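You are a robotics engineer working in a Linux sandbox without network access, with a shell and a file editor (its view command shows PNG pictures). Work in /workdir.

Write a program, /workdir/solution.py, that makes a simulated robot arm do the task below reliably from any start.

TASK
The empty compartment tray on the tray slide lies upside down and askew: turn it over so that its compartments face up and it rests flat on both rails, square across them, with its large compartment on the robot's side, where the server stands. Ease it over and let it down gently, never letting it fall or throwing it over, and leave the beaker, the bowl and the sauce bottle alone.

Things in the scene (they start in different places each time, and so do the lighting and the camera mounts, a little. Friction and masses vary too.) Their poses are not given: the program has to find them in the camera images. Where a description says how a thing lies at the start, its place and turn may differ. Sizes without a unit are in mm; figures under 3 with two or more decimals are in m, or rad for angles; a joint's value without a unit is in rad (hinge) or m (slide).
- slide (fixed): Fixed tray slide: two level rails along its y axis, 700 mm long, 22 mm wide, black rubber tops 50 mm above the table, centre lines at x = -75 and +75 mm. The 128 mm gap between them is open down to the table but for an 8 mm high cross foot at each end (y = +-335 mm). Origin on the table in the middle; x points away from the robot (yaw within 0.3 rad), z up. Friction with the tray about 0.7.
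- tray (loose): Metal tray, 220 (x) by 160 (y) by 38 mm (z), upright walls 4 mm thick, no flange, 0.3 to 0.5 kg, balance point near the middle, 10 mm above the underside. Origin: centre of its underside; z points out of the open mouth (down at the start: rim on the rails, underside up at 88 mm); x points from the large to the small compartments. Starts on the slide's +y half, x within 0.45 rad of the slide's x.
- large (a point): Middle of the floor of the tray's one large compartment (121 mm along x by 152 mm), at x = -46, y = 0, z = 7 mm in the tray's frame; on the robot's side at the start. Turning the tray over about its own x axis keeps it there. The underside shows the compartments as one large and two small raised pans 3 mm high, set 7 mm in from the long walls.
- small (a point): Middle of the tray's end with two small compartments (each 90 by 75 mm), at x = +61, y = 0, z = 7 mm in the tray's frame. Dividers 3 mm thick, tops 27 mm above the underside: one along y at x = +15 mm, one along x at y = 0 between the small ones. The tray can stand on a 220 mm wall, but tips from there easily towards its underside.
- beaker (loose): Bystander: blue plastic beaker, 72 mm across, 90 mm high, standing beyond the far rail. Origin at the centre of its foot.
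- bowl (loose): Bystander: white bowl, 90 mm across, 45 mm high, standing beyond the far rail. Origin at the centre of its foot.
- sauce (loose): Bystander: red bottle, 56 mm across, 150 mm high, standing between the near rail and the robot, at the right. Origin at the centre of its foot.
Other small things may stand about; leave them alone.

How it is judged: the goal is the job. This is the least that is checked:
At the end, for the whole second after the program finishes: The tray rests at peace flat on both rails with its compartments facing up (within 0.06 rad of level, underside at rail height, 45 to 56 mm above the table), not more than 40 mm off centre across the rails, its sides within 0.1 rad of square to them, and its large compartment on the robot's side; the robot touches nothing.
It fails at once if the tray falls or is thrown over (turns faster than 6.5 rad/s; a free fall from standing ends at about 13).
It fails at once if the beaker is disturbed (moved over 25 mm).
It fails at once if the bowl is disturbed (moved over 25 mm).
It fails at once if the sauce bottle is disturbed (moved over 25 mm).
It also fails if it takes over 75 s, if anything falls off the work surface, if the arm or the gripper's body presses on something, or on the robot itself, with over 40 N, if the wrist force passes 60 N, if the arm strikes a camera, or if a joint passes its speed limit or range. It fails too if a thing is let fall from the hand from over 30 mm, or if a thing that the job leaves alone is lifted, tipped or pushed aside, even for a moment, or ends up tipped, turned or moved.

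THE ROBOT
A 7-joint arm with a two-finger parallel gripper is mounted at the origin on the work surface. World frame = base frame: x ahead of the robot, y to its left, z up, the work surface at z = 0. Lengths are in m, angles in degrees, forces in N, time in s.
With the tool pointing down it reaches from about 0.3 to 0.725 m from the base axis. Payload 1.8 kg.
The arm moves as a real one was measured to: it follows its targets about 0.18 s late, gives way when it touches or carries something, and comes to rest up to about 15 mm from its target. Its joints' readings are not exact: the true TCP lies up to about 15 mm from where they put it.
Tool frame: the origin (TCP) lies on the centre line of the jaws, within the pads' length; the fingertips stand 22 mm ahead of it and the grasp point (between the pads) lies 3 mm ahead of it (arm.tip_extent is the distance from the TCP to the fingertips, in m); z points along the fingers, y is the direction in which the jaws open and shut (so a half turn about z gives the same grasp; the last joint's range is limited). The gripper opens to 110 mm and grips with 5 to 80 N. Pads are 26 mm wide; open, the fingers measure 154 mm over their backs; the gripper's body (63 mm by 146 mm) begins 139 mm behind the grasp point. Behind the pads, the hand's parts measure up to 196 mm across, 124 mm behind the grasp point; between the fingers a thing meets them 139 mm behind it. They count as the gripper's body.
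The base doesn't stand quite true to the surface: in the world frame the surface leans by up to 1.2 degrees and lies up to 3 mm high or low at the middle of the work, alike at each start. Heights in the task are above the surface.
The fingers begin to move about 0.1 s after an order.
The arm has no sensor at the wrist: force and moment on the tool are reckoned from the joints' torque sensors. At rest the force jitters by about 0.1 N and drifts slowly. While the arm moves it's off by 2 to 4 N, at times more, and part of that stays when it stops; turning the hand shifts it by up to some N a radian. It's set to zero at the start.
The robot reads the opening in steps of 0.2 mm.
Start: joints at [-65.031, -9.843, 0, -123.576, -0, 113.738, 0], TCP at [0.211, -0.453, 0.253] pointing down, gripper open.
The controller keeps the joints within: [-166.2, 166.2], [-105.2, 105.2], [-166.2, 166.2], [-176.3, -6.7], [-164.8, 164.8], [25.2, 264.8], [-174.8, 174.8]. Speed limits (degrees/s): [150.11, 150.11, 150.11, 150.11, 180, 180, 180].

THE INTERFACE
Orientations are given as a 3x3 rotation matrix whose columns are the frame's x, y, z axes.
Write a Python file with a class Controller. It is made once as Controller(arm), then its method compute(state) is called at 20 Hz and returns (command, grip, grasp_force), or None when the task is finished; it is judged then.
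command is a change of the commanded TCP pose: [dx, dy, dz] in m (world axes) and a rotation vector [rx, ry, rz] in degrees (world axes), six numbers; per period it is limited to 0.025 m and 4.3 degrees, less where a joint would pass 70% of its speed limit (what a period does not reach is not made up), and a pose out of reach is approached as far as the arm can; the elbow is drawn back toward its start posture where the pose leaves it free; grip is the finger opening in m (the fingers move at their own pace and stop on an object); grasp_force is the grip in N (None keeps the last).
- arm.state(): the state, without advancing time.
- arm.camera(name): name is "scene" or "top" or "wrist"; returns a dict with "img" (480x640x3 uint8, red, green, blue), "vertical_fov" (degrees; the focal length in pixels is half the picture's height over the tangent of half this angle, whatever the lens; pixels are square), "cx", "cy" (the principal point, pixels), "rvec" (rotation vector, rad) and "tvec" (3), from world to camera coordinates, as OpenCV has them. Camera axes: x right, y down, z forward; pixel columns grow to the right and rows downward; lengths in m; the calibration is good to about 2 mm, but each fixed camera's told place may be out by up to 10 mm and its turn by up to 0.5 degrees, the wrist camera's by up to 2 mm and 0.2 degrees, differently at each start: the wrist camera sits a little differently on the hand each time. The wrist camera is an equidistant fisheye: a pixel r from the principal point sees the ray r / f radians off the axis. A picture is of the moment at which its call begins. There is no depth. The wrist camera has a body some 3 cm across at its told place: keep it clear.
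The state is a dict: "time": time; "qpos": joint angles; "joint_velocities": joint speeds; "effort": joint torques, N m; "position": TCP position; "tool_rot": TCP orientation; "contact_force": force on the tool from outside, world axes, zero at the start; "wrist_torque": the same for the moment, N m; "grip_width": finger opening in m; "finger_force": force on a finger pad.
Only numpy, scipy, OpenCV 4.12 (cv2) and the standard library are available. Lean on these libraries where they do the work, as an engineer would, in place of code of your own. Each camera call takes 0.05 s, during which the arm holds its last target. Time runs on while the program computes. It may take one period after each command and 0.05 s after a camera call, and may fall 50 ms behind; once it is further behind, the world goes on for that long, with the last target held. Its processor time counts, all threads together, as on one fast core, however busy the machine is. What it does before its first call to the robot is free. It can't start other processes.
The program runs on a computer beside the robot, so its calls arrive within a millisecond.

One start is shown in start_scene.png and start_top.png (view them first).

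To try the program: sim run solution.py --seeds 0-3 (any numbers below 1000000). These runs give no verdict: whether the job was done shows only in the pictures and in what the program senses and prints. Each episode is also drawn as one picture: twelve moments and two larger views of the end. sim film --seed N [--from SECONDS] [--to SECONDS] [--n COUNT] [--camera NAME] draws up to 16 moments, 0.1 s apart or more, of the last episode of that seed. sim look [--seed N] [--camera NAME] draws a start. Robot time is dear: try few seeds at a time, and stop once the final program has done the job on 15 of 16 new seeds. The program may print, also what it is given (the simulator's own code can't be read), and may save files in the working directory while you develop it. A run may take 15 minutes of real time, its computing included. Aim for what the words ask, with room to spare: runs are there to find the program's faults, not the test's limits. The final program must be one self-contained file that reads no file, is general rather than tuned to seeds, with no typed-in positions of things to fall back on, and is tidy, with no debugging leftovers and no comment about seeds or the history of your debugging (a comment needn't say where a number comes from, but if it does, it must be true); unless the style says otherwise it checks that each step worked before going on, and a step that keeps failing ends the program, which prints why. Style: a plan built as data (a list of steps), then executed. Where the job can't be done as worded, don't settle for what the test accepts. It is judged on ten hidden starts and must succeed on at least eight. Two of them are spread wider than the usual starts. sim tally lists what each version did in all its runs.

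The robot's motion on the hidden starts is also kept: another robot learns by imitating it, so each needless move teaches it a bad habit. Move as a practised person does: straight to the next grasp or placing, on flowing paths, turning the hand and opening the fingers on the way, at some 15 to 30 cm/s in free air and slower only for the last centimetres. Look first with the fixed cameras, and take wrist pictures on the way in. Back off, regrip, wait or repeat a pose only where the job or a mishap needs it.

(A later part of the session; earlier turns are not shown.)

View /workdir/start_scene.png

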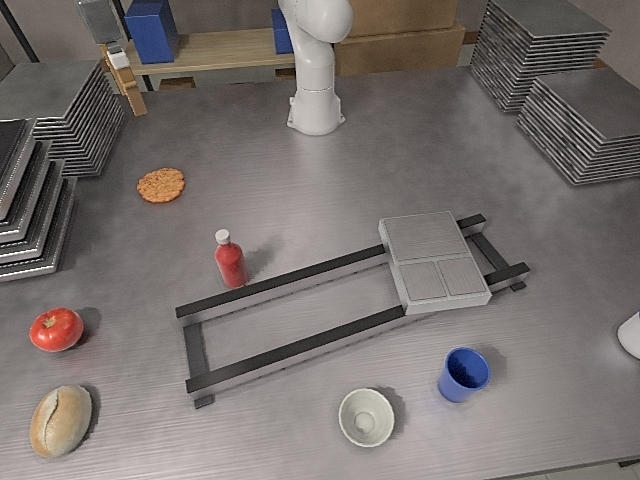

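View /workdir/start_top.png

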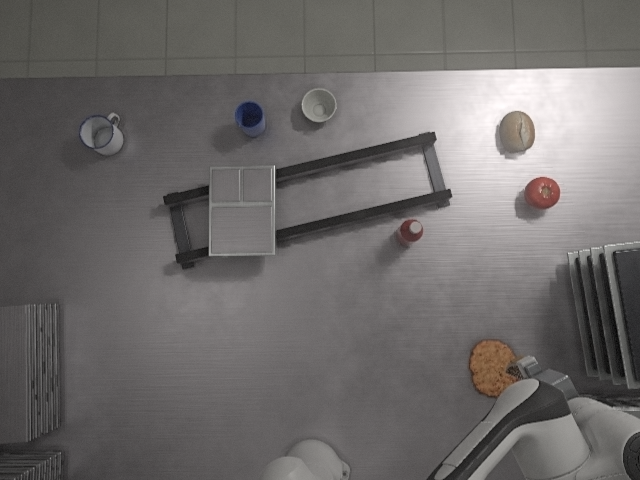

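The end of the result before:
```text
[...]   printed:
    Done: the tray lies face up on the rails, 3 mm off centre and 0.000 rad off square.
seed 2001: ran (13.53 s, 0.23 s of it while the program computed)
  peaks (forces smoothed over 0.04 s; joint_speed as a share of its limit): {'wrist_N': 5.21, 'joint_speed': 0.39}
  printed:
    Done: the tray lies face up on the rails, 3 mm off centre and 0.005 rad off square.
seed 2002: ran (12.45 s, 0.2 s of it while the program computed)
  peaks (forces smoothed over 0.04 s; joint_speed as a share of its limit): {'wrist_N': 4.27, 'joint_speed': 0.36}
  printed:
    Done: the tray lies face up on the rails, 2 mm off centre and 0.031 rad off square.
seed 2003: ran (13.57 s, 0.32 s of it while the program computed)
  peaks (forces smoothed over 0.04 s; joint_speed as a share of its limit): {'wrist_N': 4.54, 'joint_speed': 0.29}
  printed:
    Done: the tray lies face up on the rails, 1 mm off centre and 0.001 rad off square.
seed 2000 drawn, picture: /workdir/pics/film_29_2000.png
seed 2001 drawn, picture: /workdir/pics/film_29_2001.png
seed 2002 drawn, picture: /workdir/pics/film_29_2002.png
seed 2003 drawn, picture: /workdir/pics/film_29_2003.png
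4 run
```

```bash
cd /workdir; sim run solution.py --seeds 2004-2009 | grep -v drawn
```

View /workdir/pics/film_29_2002.png

```text
seed 2004: ran (12.99 s, 0.24 s of it while the program computed)
  peaks (forces smoothed over 0.04 s; joint_speed as a share of its limit): {'wrist_N': 5.78, 'joint_speed': 0.35}
  printed:
    Done: the tray lies face up on the rails, 1 mm off centre and 0.024 rad off square.
seed 2005: ran (13.2 s, 0.2 s of it while the program computed)
  peaks (forces smoothed over 0.04 s; joint_speed as a share of its limit): {'wrist_N': 6.01, 'joint_speed': 0.33}
  printed:
    Done: the tray lies face up on the rails, 1 mm off centre and 0.010 rad off square.
seed 2006: ran (13.05 s, 0.2 s of it while the program computed)
  peaks (forces smoothed over 0.04 s; joint_speed as a share of its limit): {'wrist_N': 4.26, 'joint_speed': 0.35}
  printed:
    Done: the tray lies face up on the rails, 0 mm off centre and 0.022 rad off square.
seed 2007: ran (12.74 s, 0.19 s of it while the program computed)
  peaks (forces smoothed over 0.04 s; joint_speed as a share of its limit): {'wrist_N': 4.19, 'joint_speed': 0.3}
  printed:
    Done: the tray lies face up on the rails, 1 mm off centre and 0.003 rad off square.
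seed 2008: ran (13.27 s, 0.22 s of it while the program computed)
  peaks (forces smoothed over 0.04 s; joint_speed as a share of its limit): {'wrist_N': 4.07, 'joint_speed': 0.4}
  printed:
    Done: the tray lies face up on the rails, 0 mm off centre and 0.002 rad off square.
seed 2009: ran (12.64 s, 0.24 s of it while the program computed)
  peaks (forces smoothed over 0.04 s; joint_speed as a share of its limit): {'wrist_N': 3.69, 'joint_speed': 0.33}
  printed:
    Done: the tray lies face up on the rails, 5 mm off centre and 0.011 rad off square.
6 run
```

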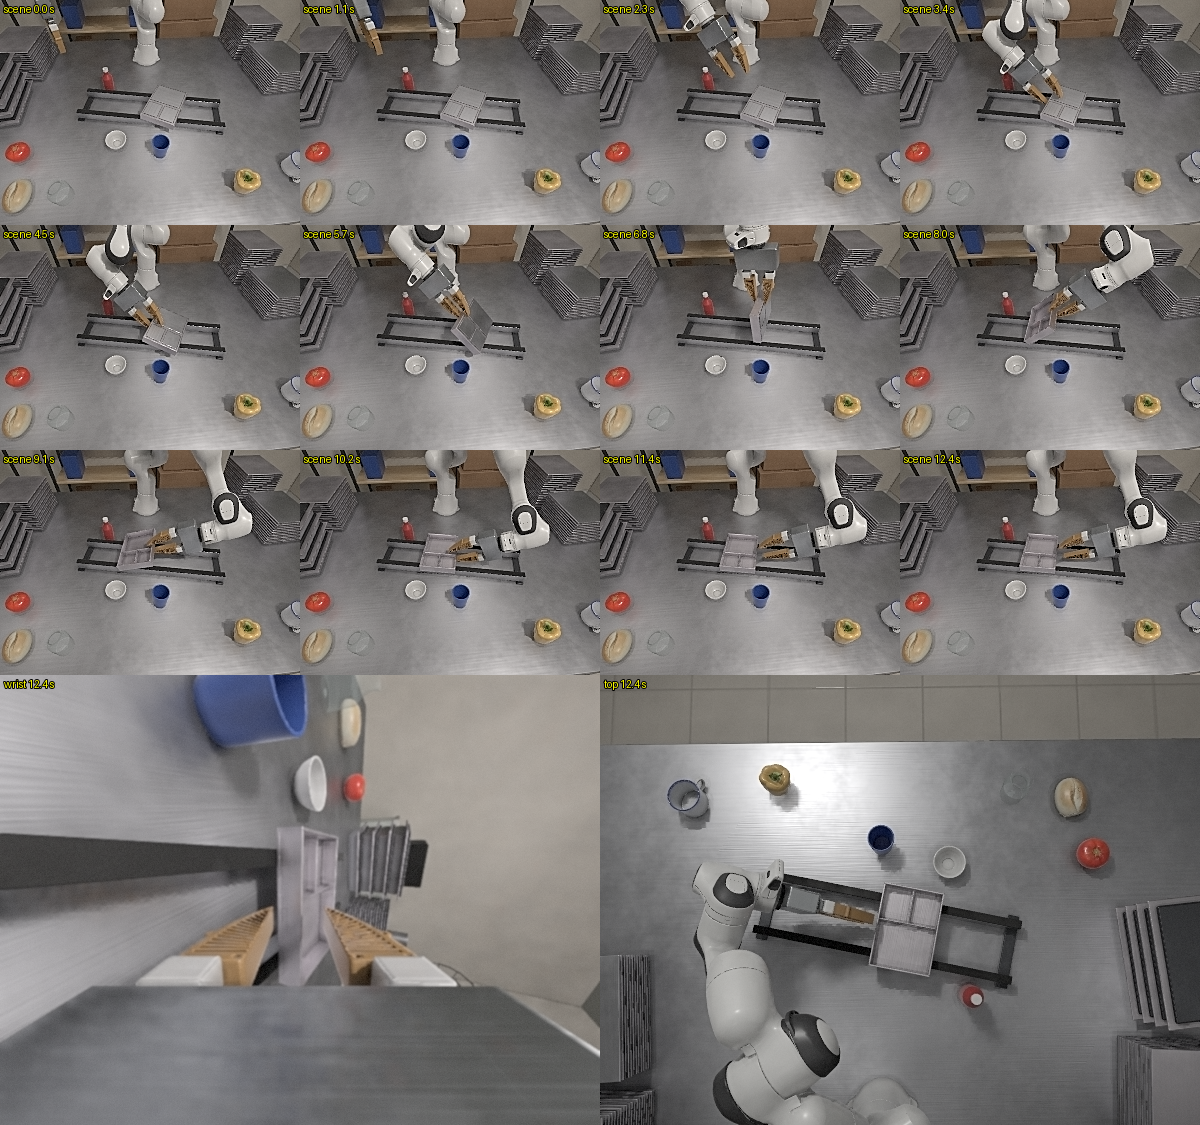

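```bash
cd /workdir; sim run solution.py --seeds 2010-2015 | grep -v drawn; python3 - <<'E'
import cv2,glob,numpy as np
top=[];dif=[]
for s in range(2000,2016):
    im=cv2.imread(glob.glob(f'pics/film_*_{s}.png')[0]);top.append(im[675+40:675+400,600+40:600+520])
    a,b=im[:225,:300],im[450:675,900:1200];g=lambda x:cv2.cvtColor(x,cv2.COLOR_BGR2GRAY)
    dif.append(cv2.resize(np.dstack([g(a),g(a),g(b)]),None,fx=1.6,fy=1.6,interpolation=cv2.INTER_CUBIC))
for n,L in(('ends',top),('diff',dif)): cv2.imwrite(f'dev/{n}.png',np.vstack([np.hstack(L[i:i+4]) for i in range(0,16,4)]))
E
sim tally | tail -25
```

View /workdir/dev/ends.png

View /workdir/dev/diff.png

```text
seed 2010: ran (12.96 s, 0.26 s of it while the program computed)
  peaks (forces smoothed over 0.04 s; joint_speed as a share of its limit): {'wrist_N': 3.88, 'joint_speed': 0.38}
  printed:
    Done: the tray lies face up on the rails, 3 mm off centre and 0.002 rad off square.
seed 2011: ran (12.79 s, 0.24 s of it while the program computed)
  peaks (forces smoothed over 0.04 s; joint_speed as a share of its limit): {'wrist_N': 5.48, 'joint_speed': 0.39}
  printed:
    Done: the tray lies face up on the rails, 3 mm off centre and 0.004 rad off square.
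seed 2012: ran (12.87 s, 0.23 s of it while the program computed)
  peaks (forces smoothed over 0.04 s; joint_speed as a share of its limit): {'wrist_N': 3.69, 'joint_speed': 0.34}
  printed:
    Done: the tray lies face up on the rails, 3 mm off centre and 0.017 rad off square.
seed 2013: ran (13.48 s, 0.38 s of it while the program computed)
  peaks (forces smoothed over 0.04 s; joint_speed as a share of its limit): {'wrist_N': 5.35, 'joint_speed': 0.61}
  printed:
    Done: the tray lies face up on the rails, 2 mm off centre and 0.006 rad off square.
seed 2014: ran (13.52 s, 0.12 s of it while the program computed)
  peaks (forces smoothed over 0.04 s; joint_speed as a share of its limit): {'wrist_N': 4.99, 'joint_speed': 0.28}
  printed:
    Done: the tray lies face up on the rails, 2 mm off centre and 0.005 rad off square.
seed 2015: ran (13.58 s, 0.23 s of it while the program computed)
  peaks (forces smoothed over 0.04 s; joint_speed as a share of its limit): {'wrist_N': 4.73, 'joint_speed': 0.37}
  printed:
    Done: the tray lies face up on the rails, 4 mm off centre and 0.003 rad off square.
6 run
versions 1-1: 8 runs
version 2, dev/logged.py: 1 runs, on seeds 6; peak wrist force 4 N, highest fall 0 mm, largest shift of a thing to be left alone 0 mm
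version 3, dev/logged.py: 1 runs, on seeds 4; peak wrist force 5 N, highest fall 0 mm, largest shift of a thing to be left alone 0 mm
version 4, dev/logged.py: 1 runs, on seeds 7; peak wrist force 0 N, highest fall 0 mm, largest shift of a thing to be left alone 0 mm
version 5, dev/logged.py: 1 runs, on seeds 7; peak wrist force 5 N, highest fall 0 mm, largest shift of a thing to be left alone 0 mm
version 6, dev/logged.py: 3 runs, on seeds 0-2; peak wrist force 5 N, highest fall 0 mm, largest shift of a thing to be left alone 0 mm
version 7, dev/logged.py: 3 runs, on seeds 100,107,119; peak wrist force 5 N, highest fall 0 mm, largest shift of a thing to be left alone 0 mm
version 8, dev/logged.py: 1 runs, on seeds 119; peak wrist force 4 N, highest fall 0 mm, largest shift of a thing to be left alone 0 mm
version 9, dev/fault.py: 1 runs, on seeds 126; peak wrist force 6 N, highest fall 0 mm, largest shift of a thing to be left alone 0 mm
version 10, dev/fault.py: 1 runs, on seeds 126; peak wrist force 9 N, highest fall 0 mm, largest shift of a thing to be left alone 0 mm
version 11, dev/fault.py: 1 runs, on seeds 126; peak wrist force 6 N, highest fall 0 mm, largest shift of a thing to be left alone 0 mm
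version 12, dev/logged.py: 3 runs, on seeds 107,126,144; peak wrist force 6 N, highest fall 0 mm, largest shift of a thing to be left alone 0 mm
version 13, solution.py as it stands: 16 runs, on seeds 2000-2015; peak wrist force 6 N, highest fall 0 mm, largest shift of a thing to be left alone 0 mm
```

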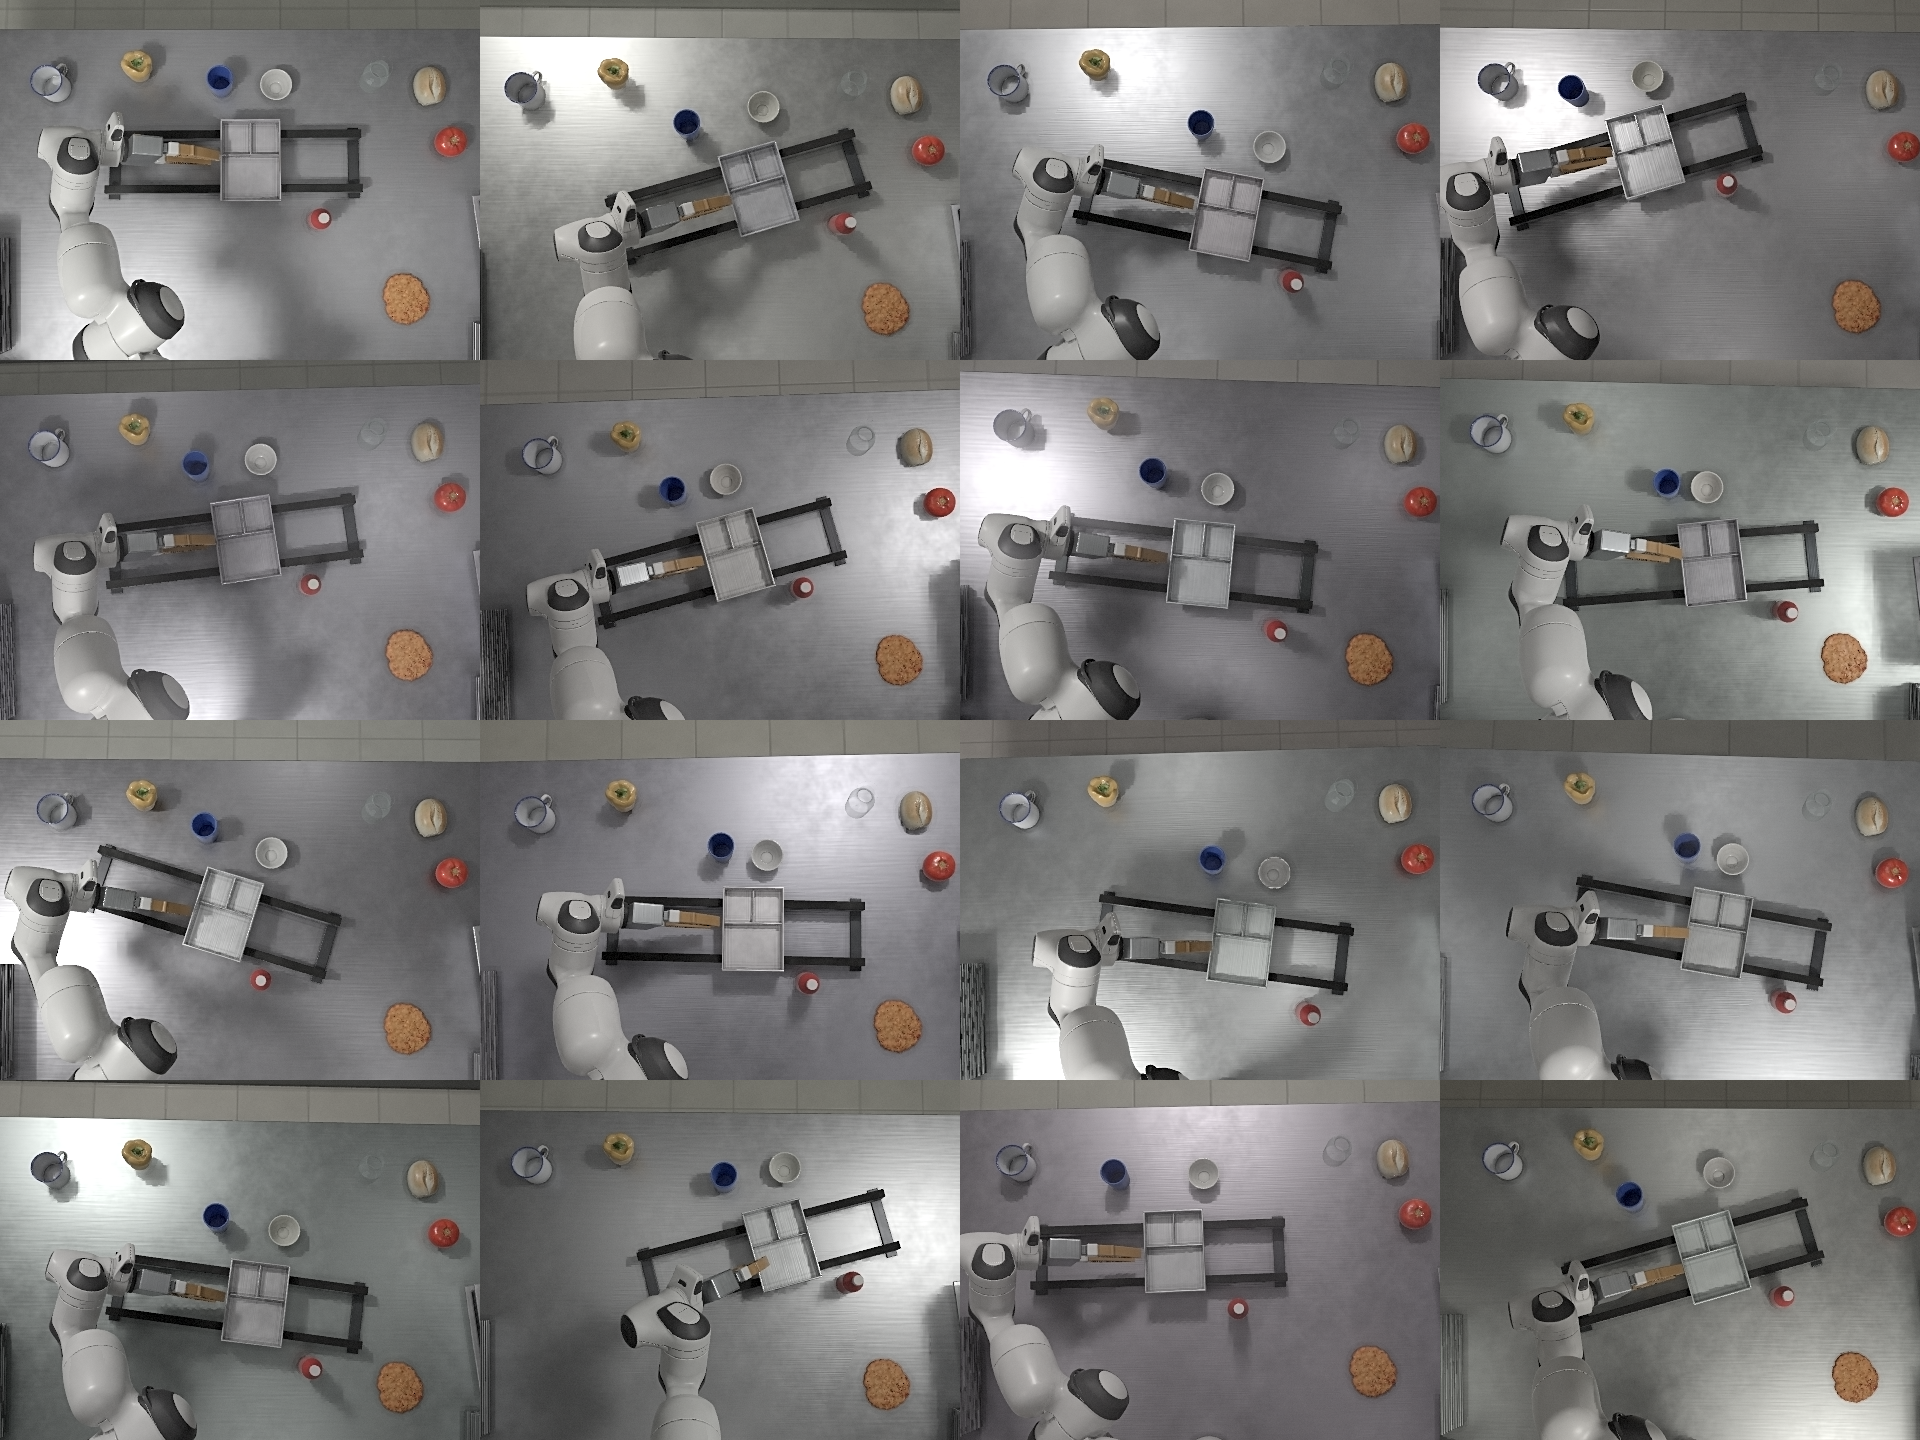

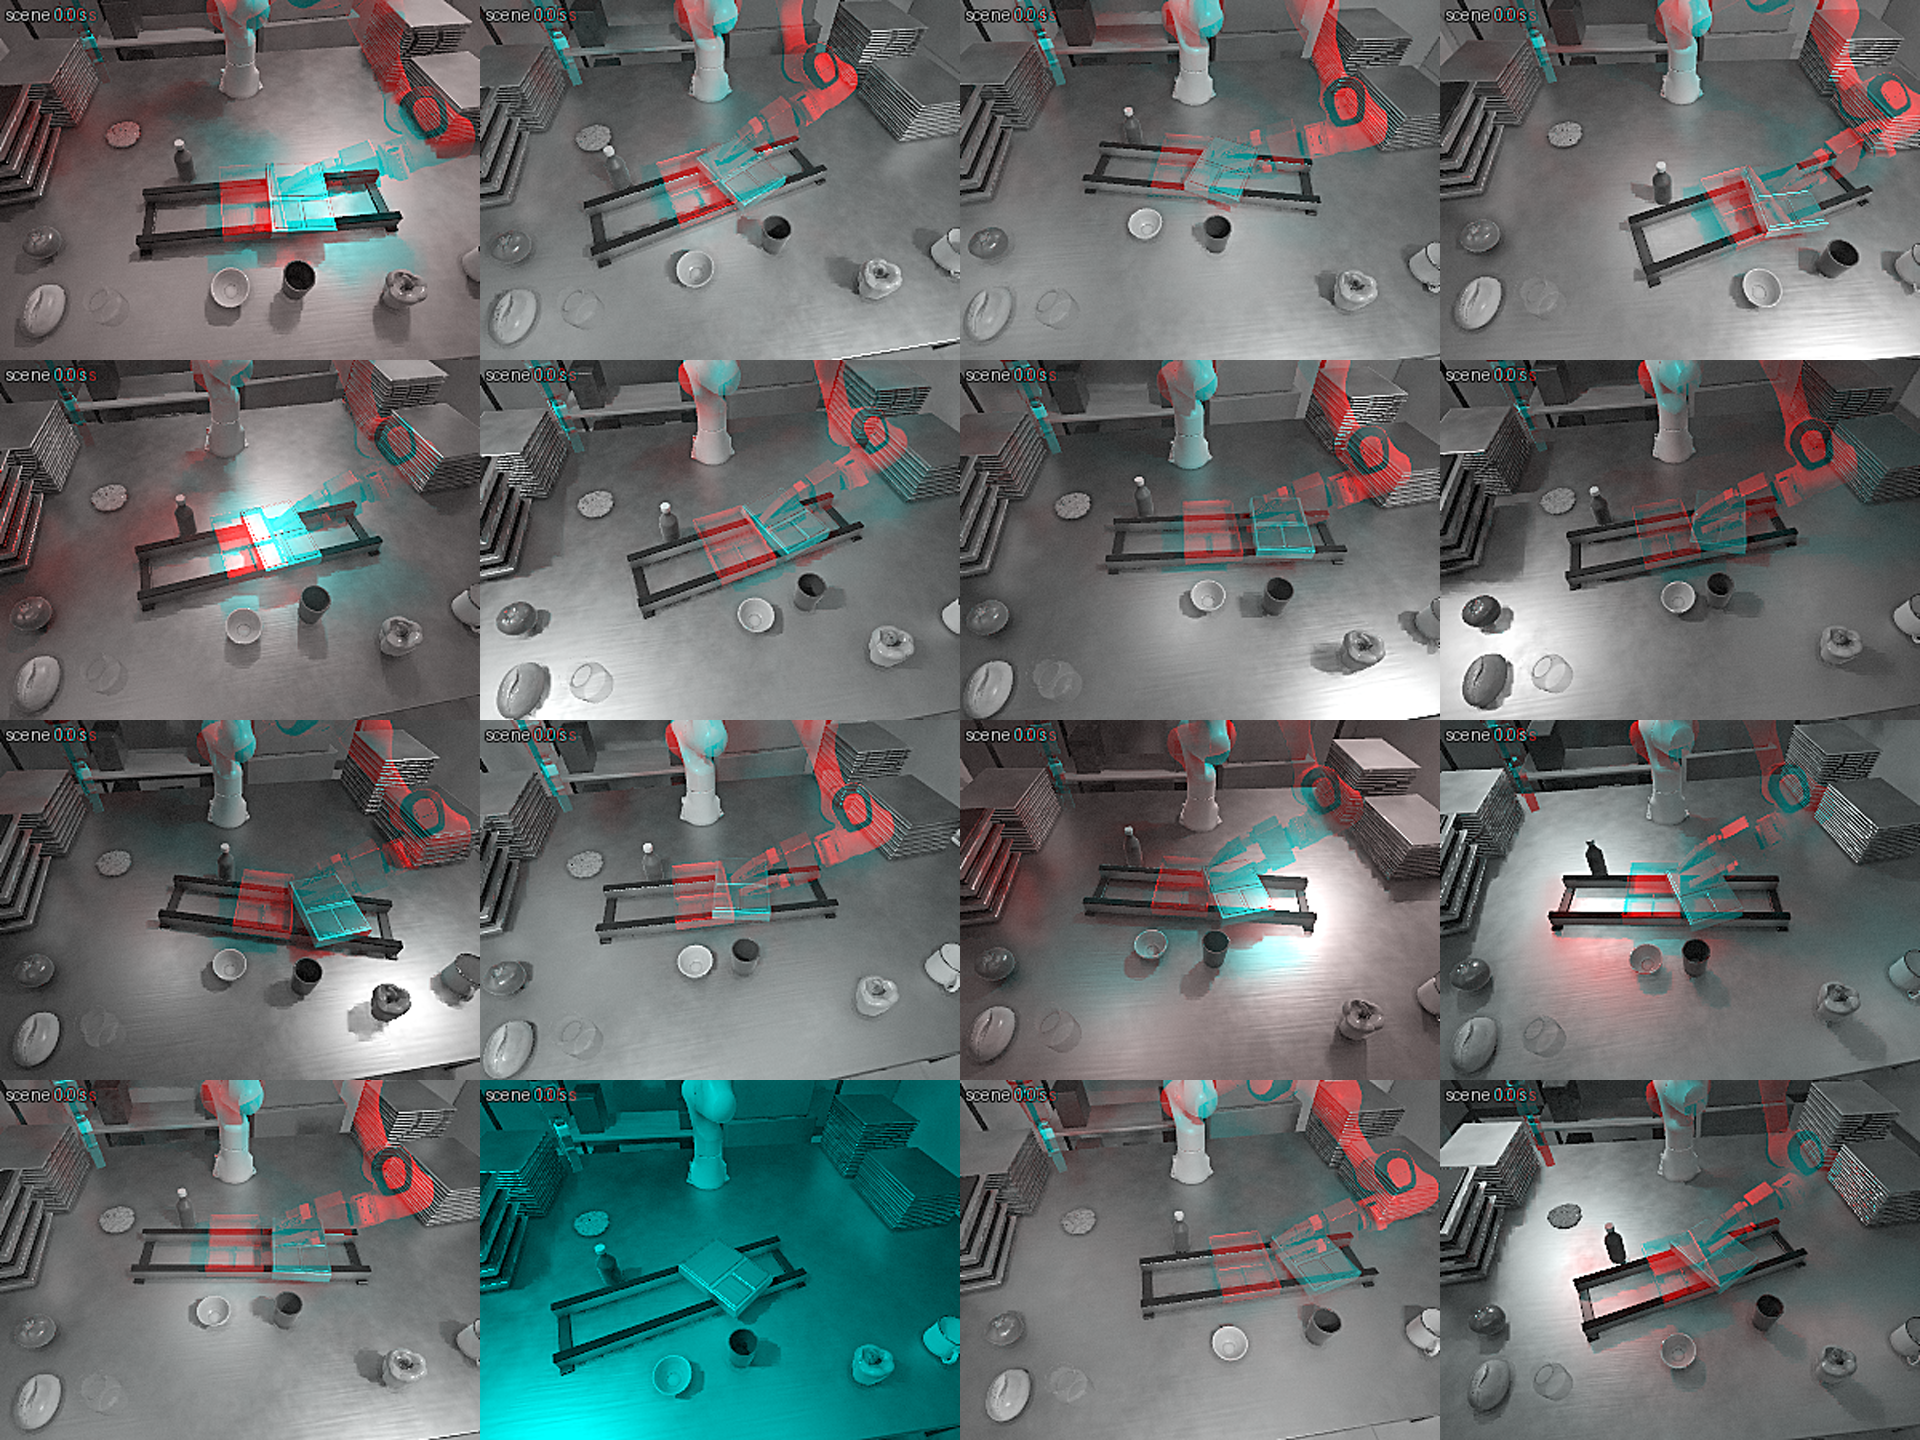

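```bash
cd /workdir; cp pics/film_*_2013.png dev/z.png; grep -nE 'open\(|pickle|seed|debug' solution.py; wc -l solution.py
```

View /workdir/dev/z.png

```text
915 solution.py
```

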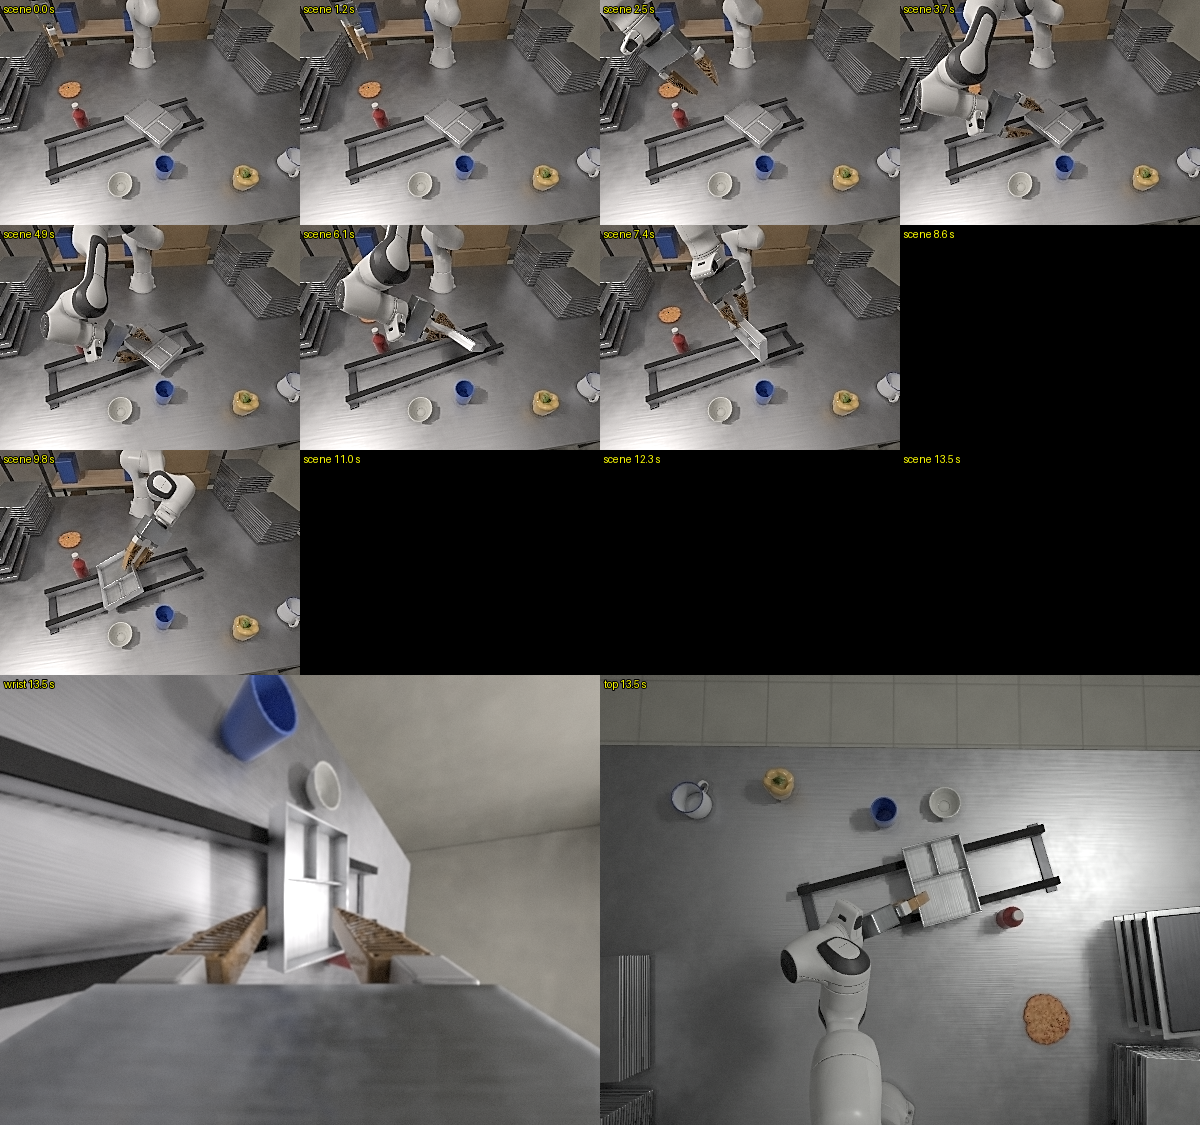

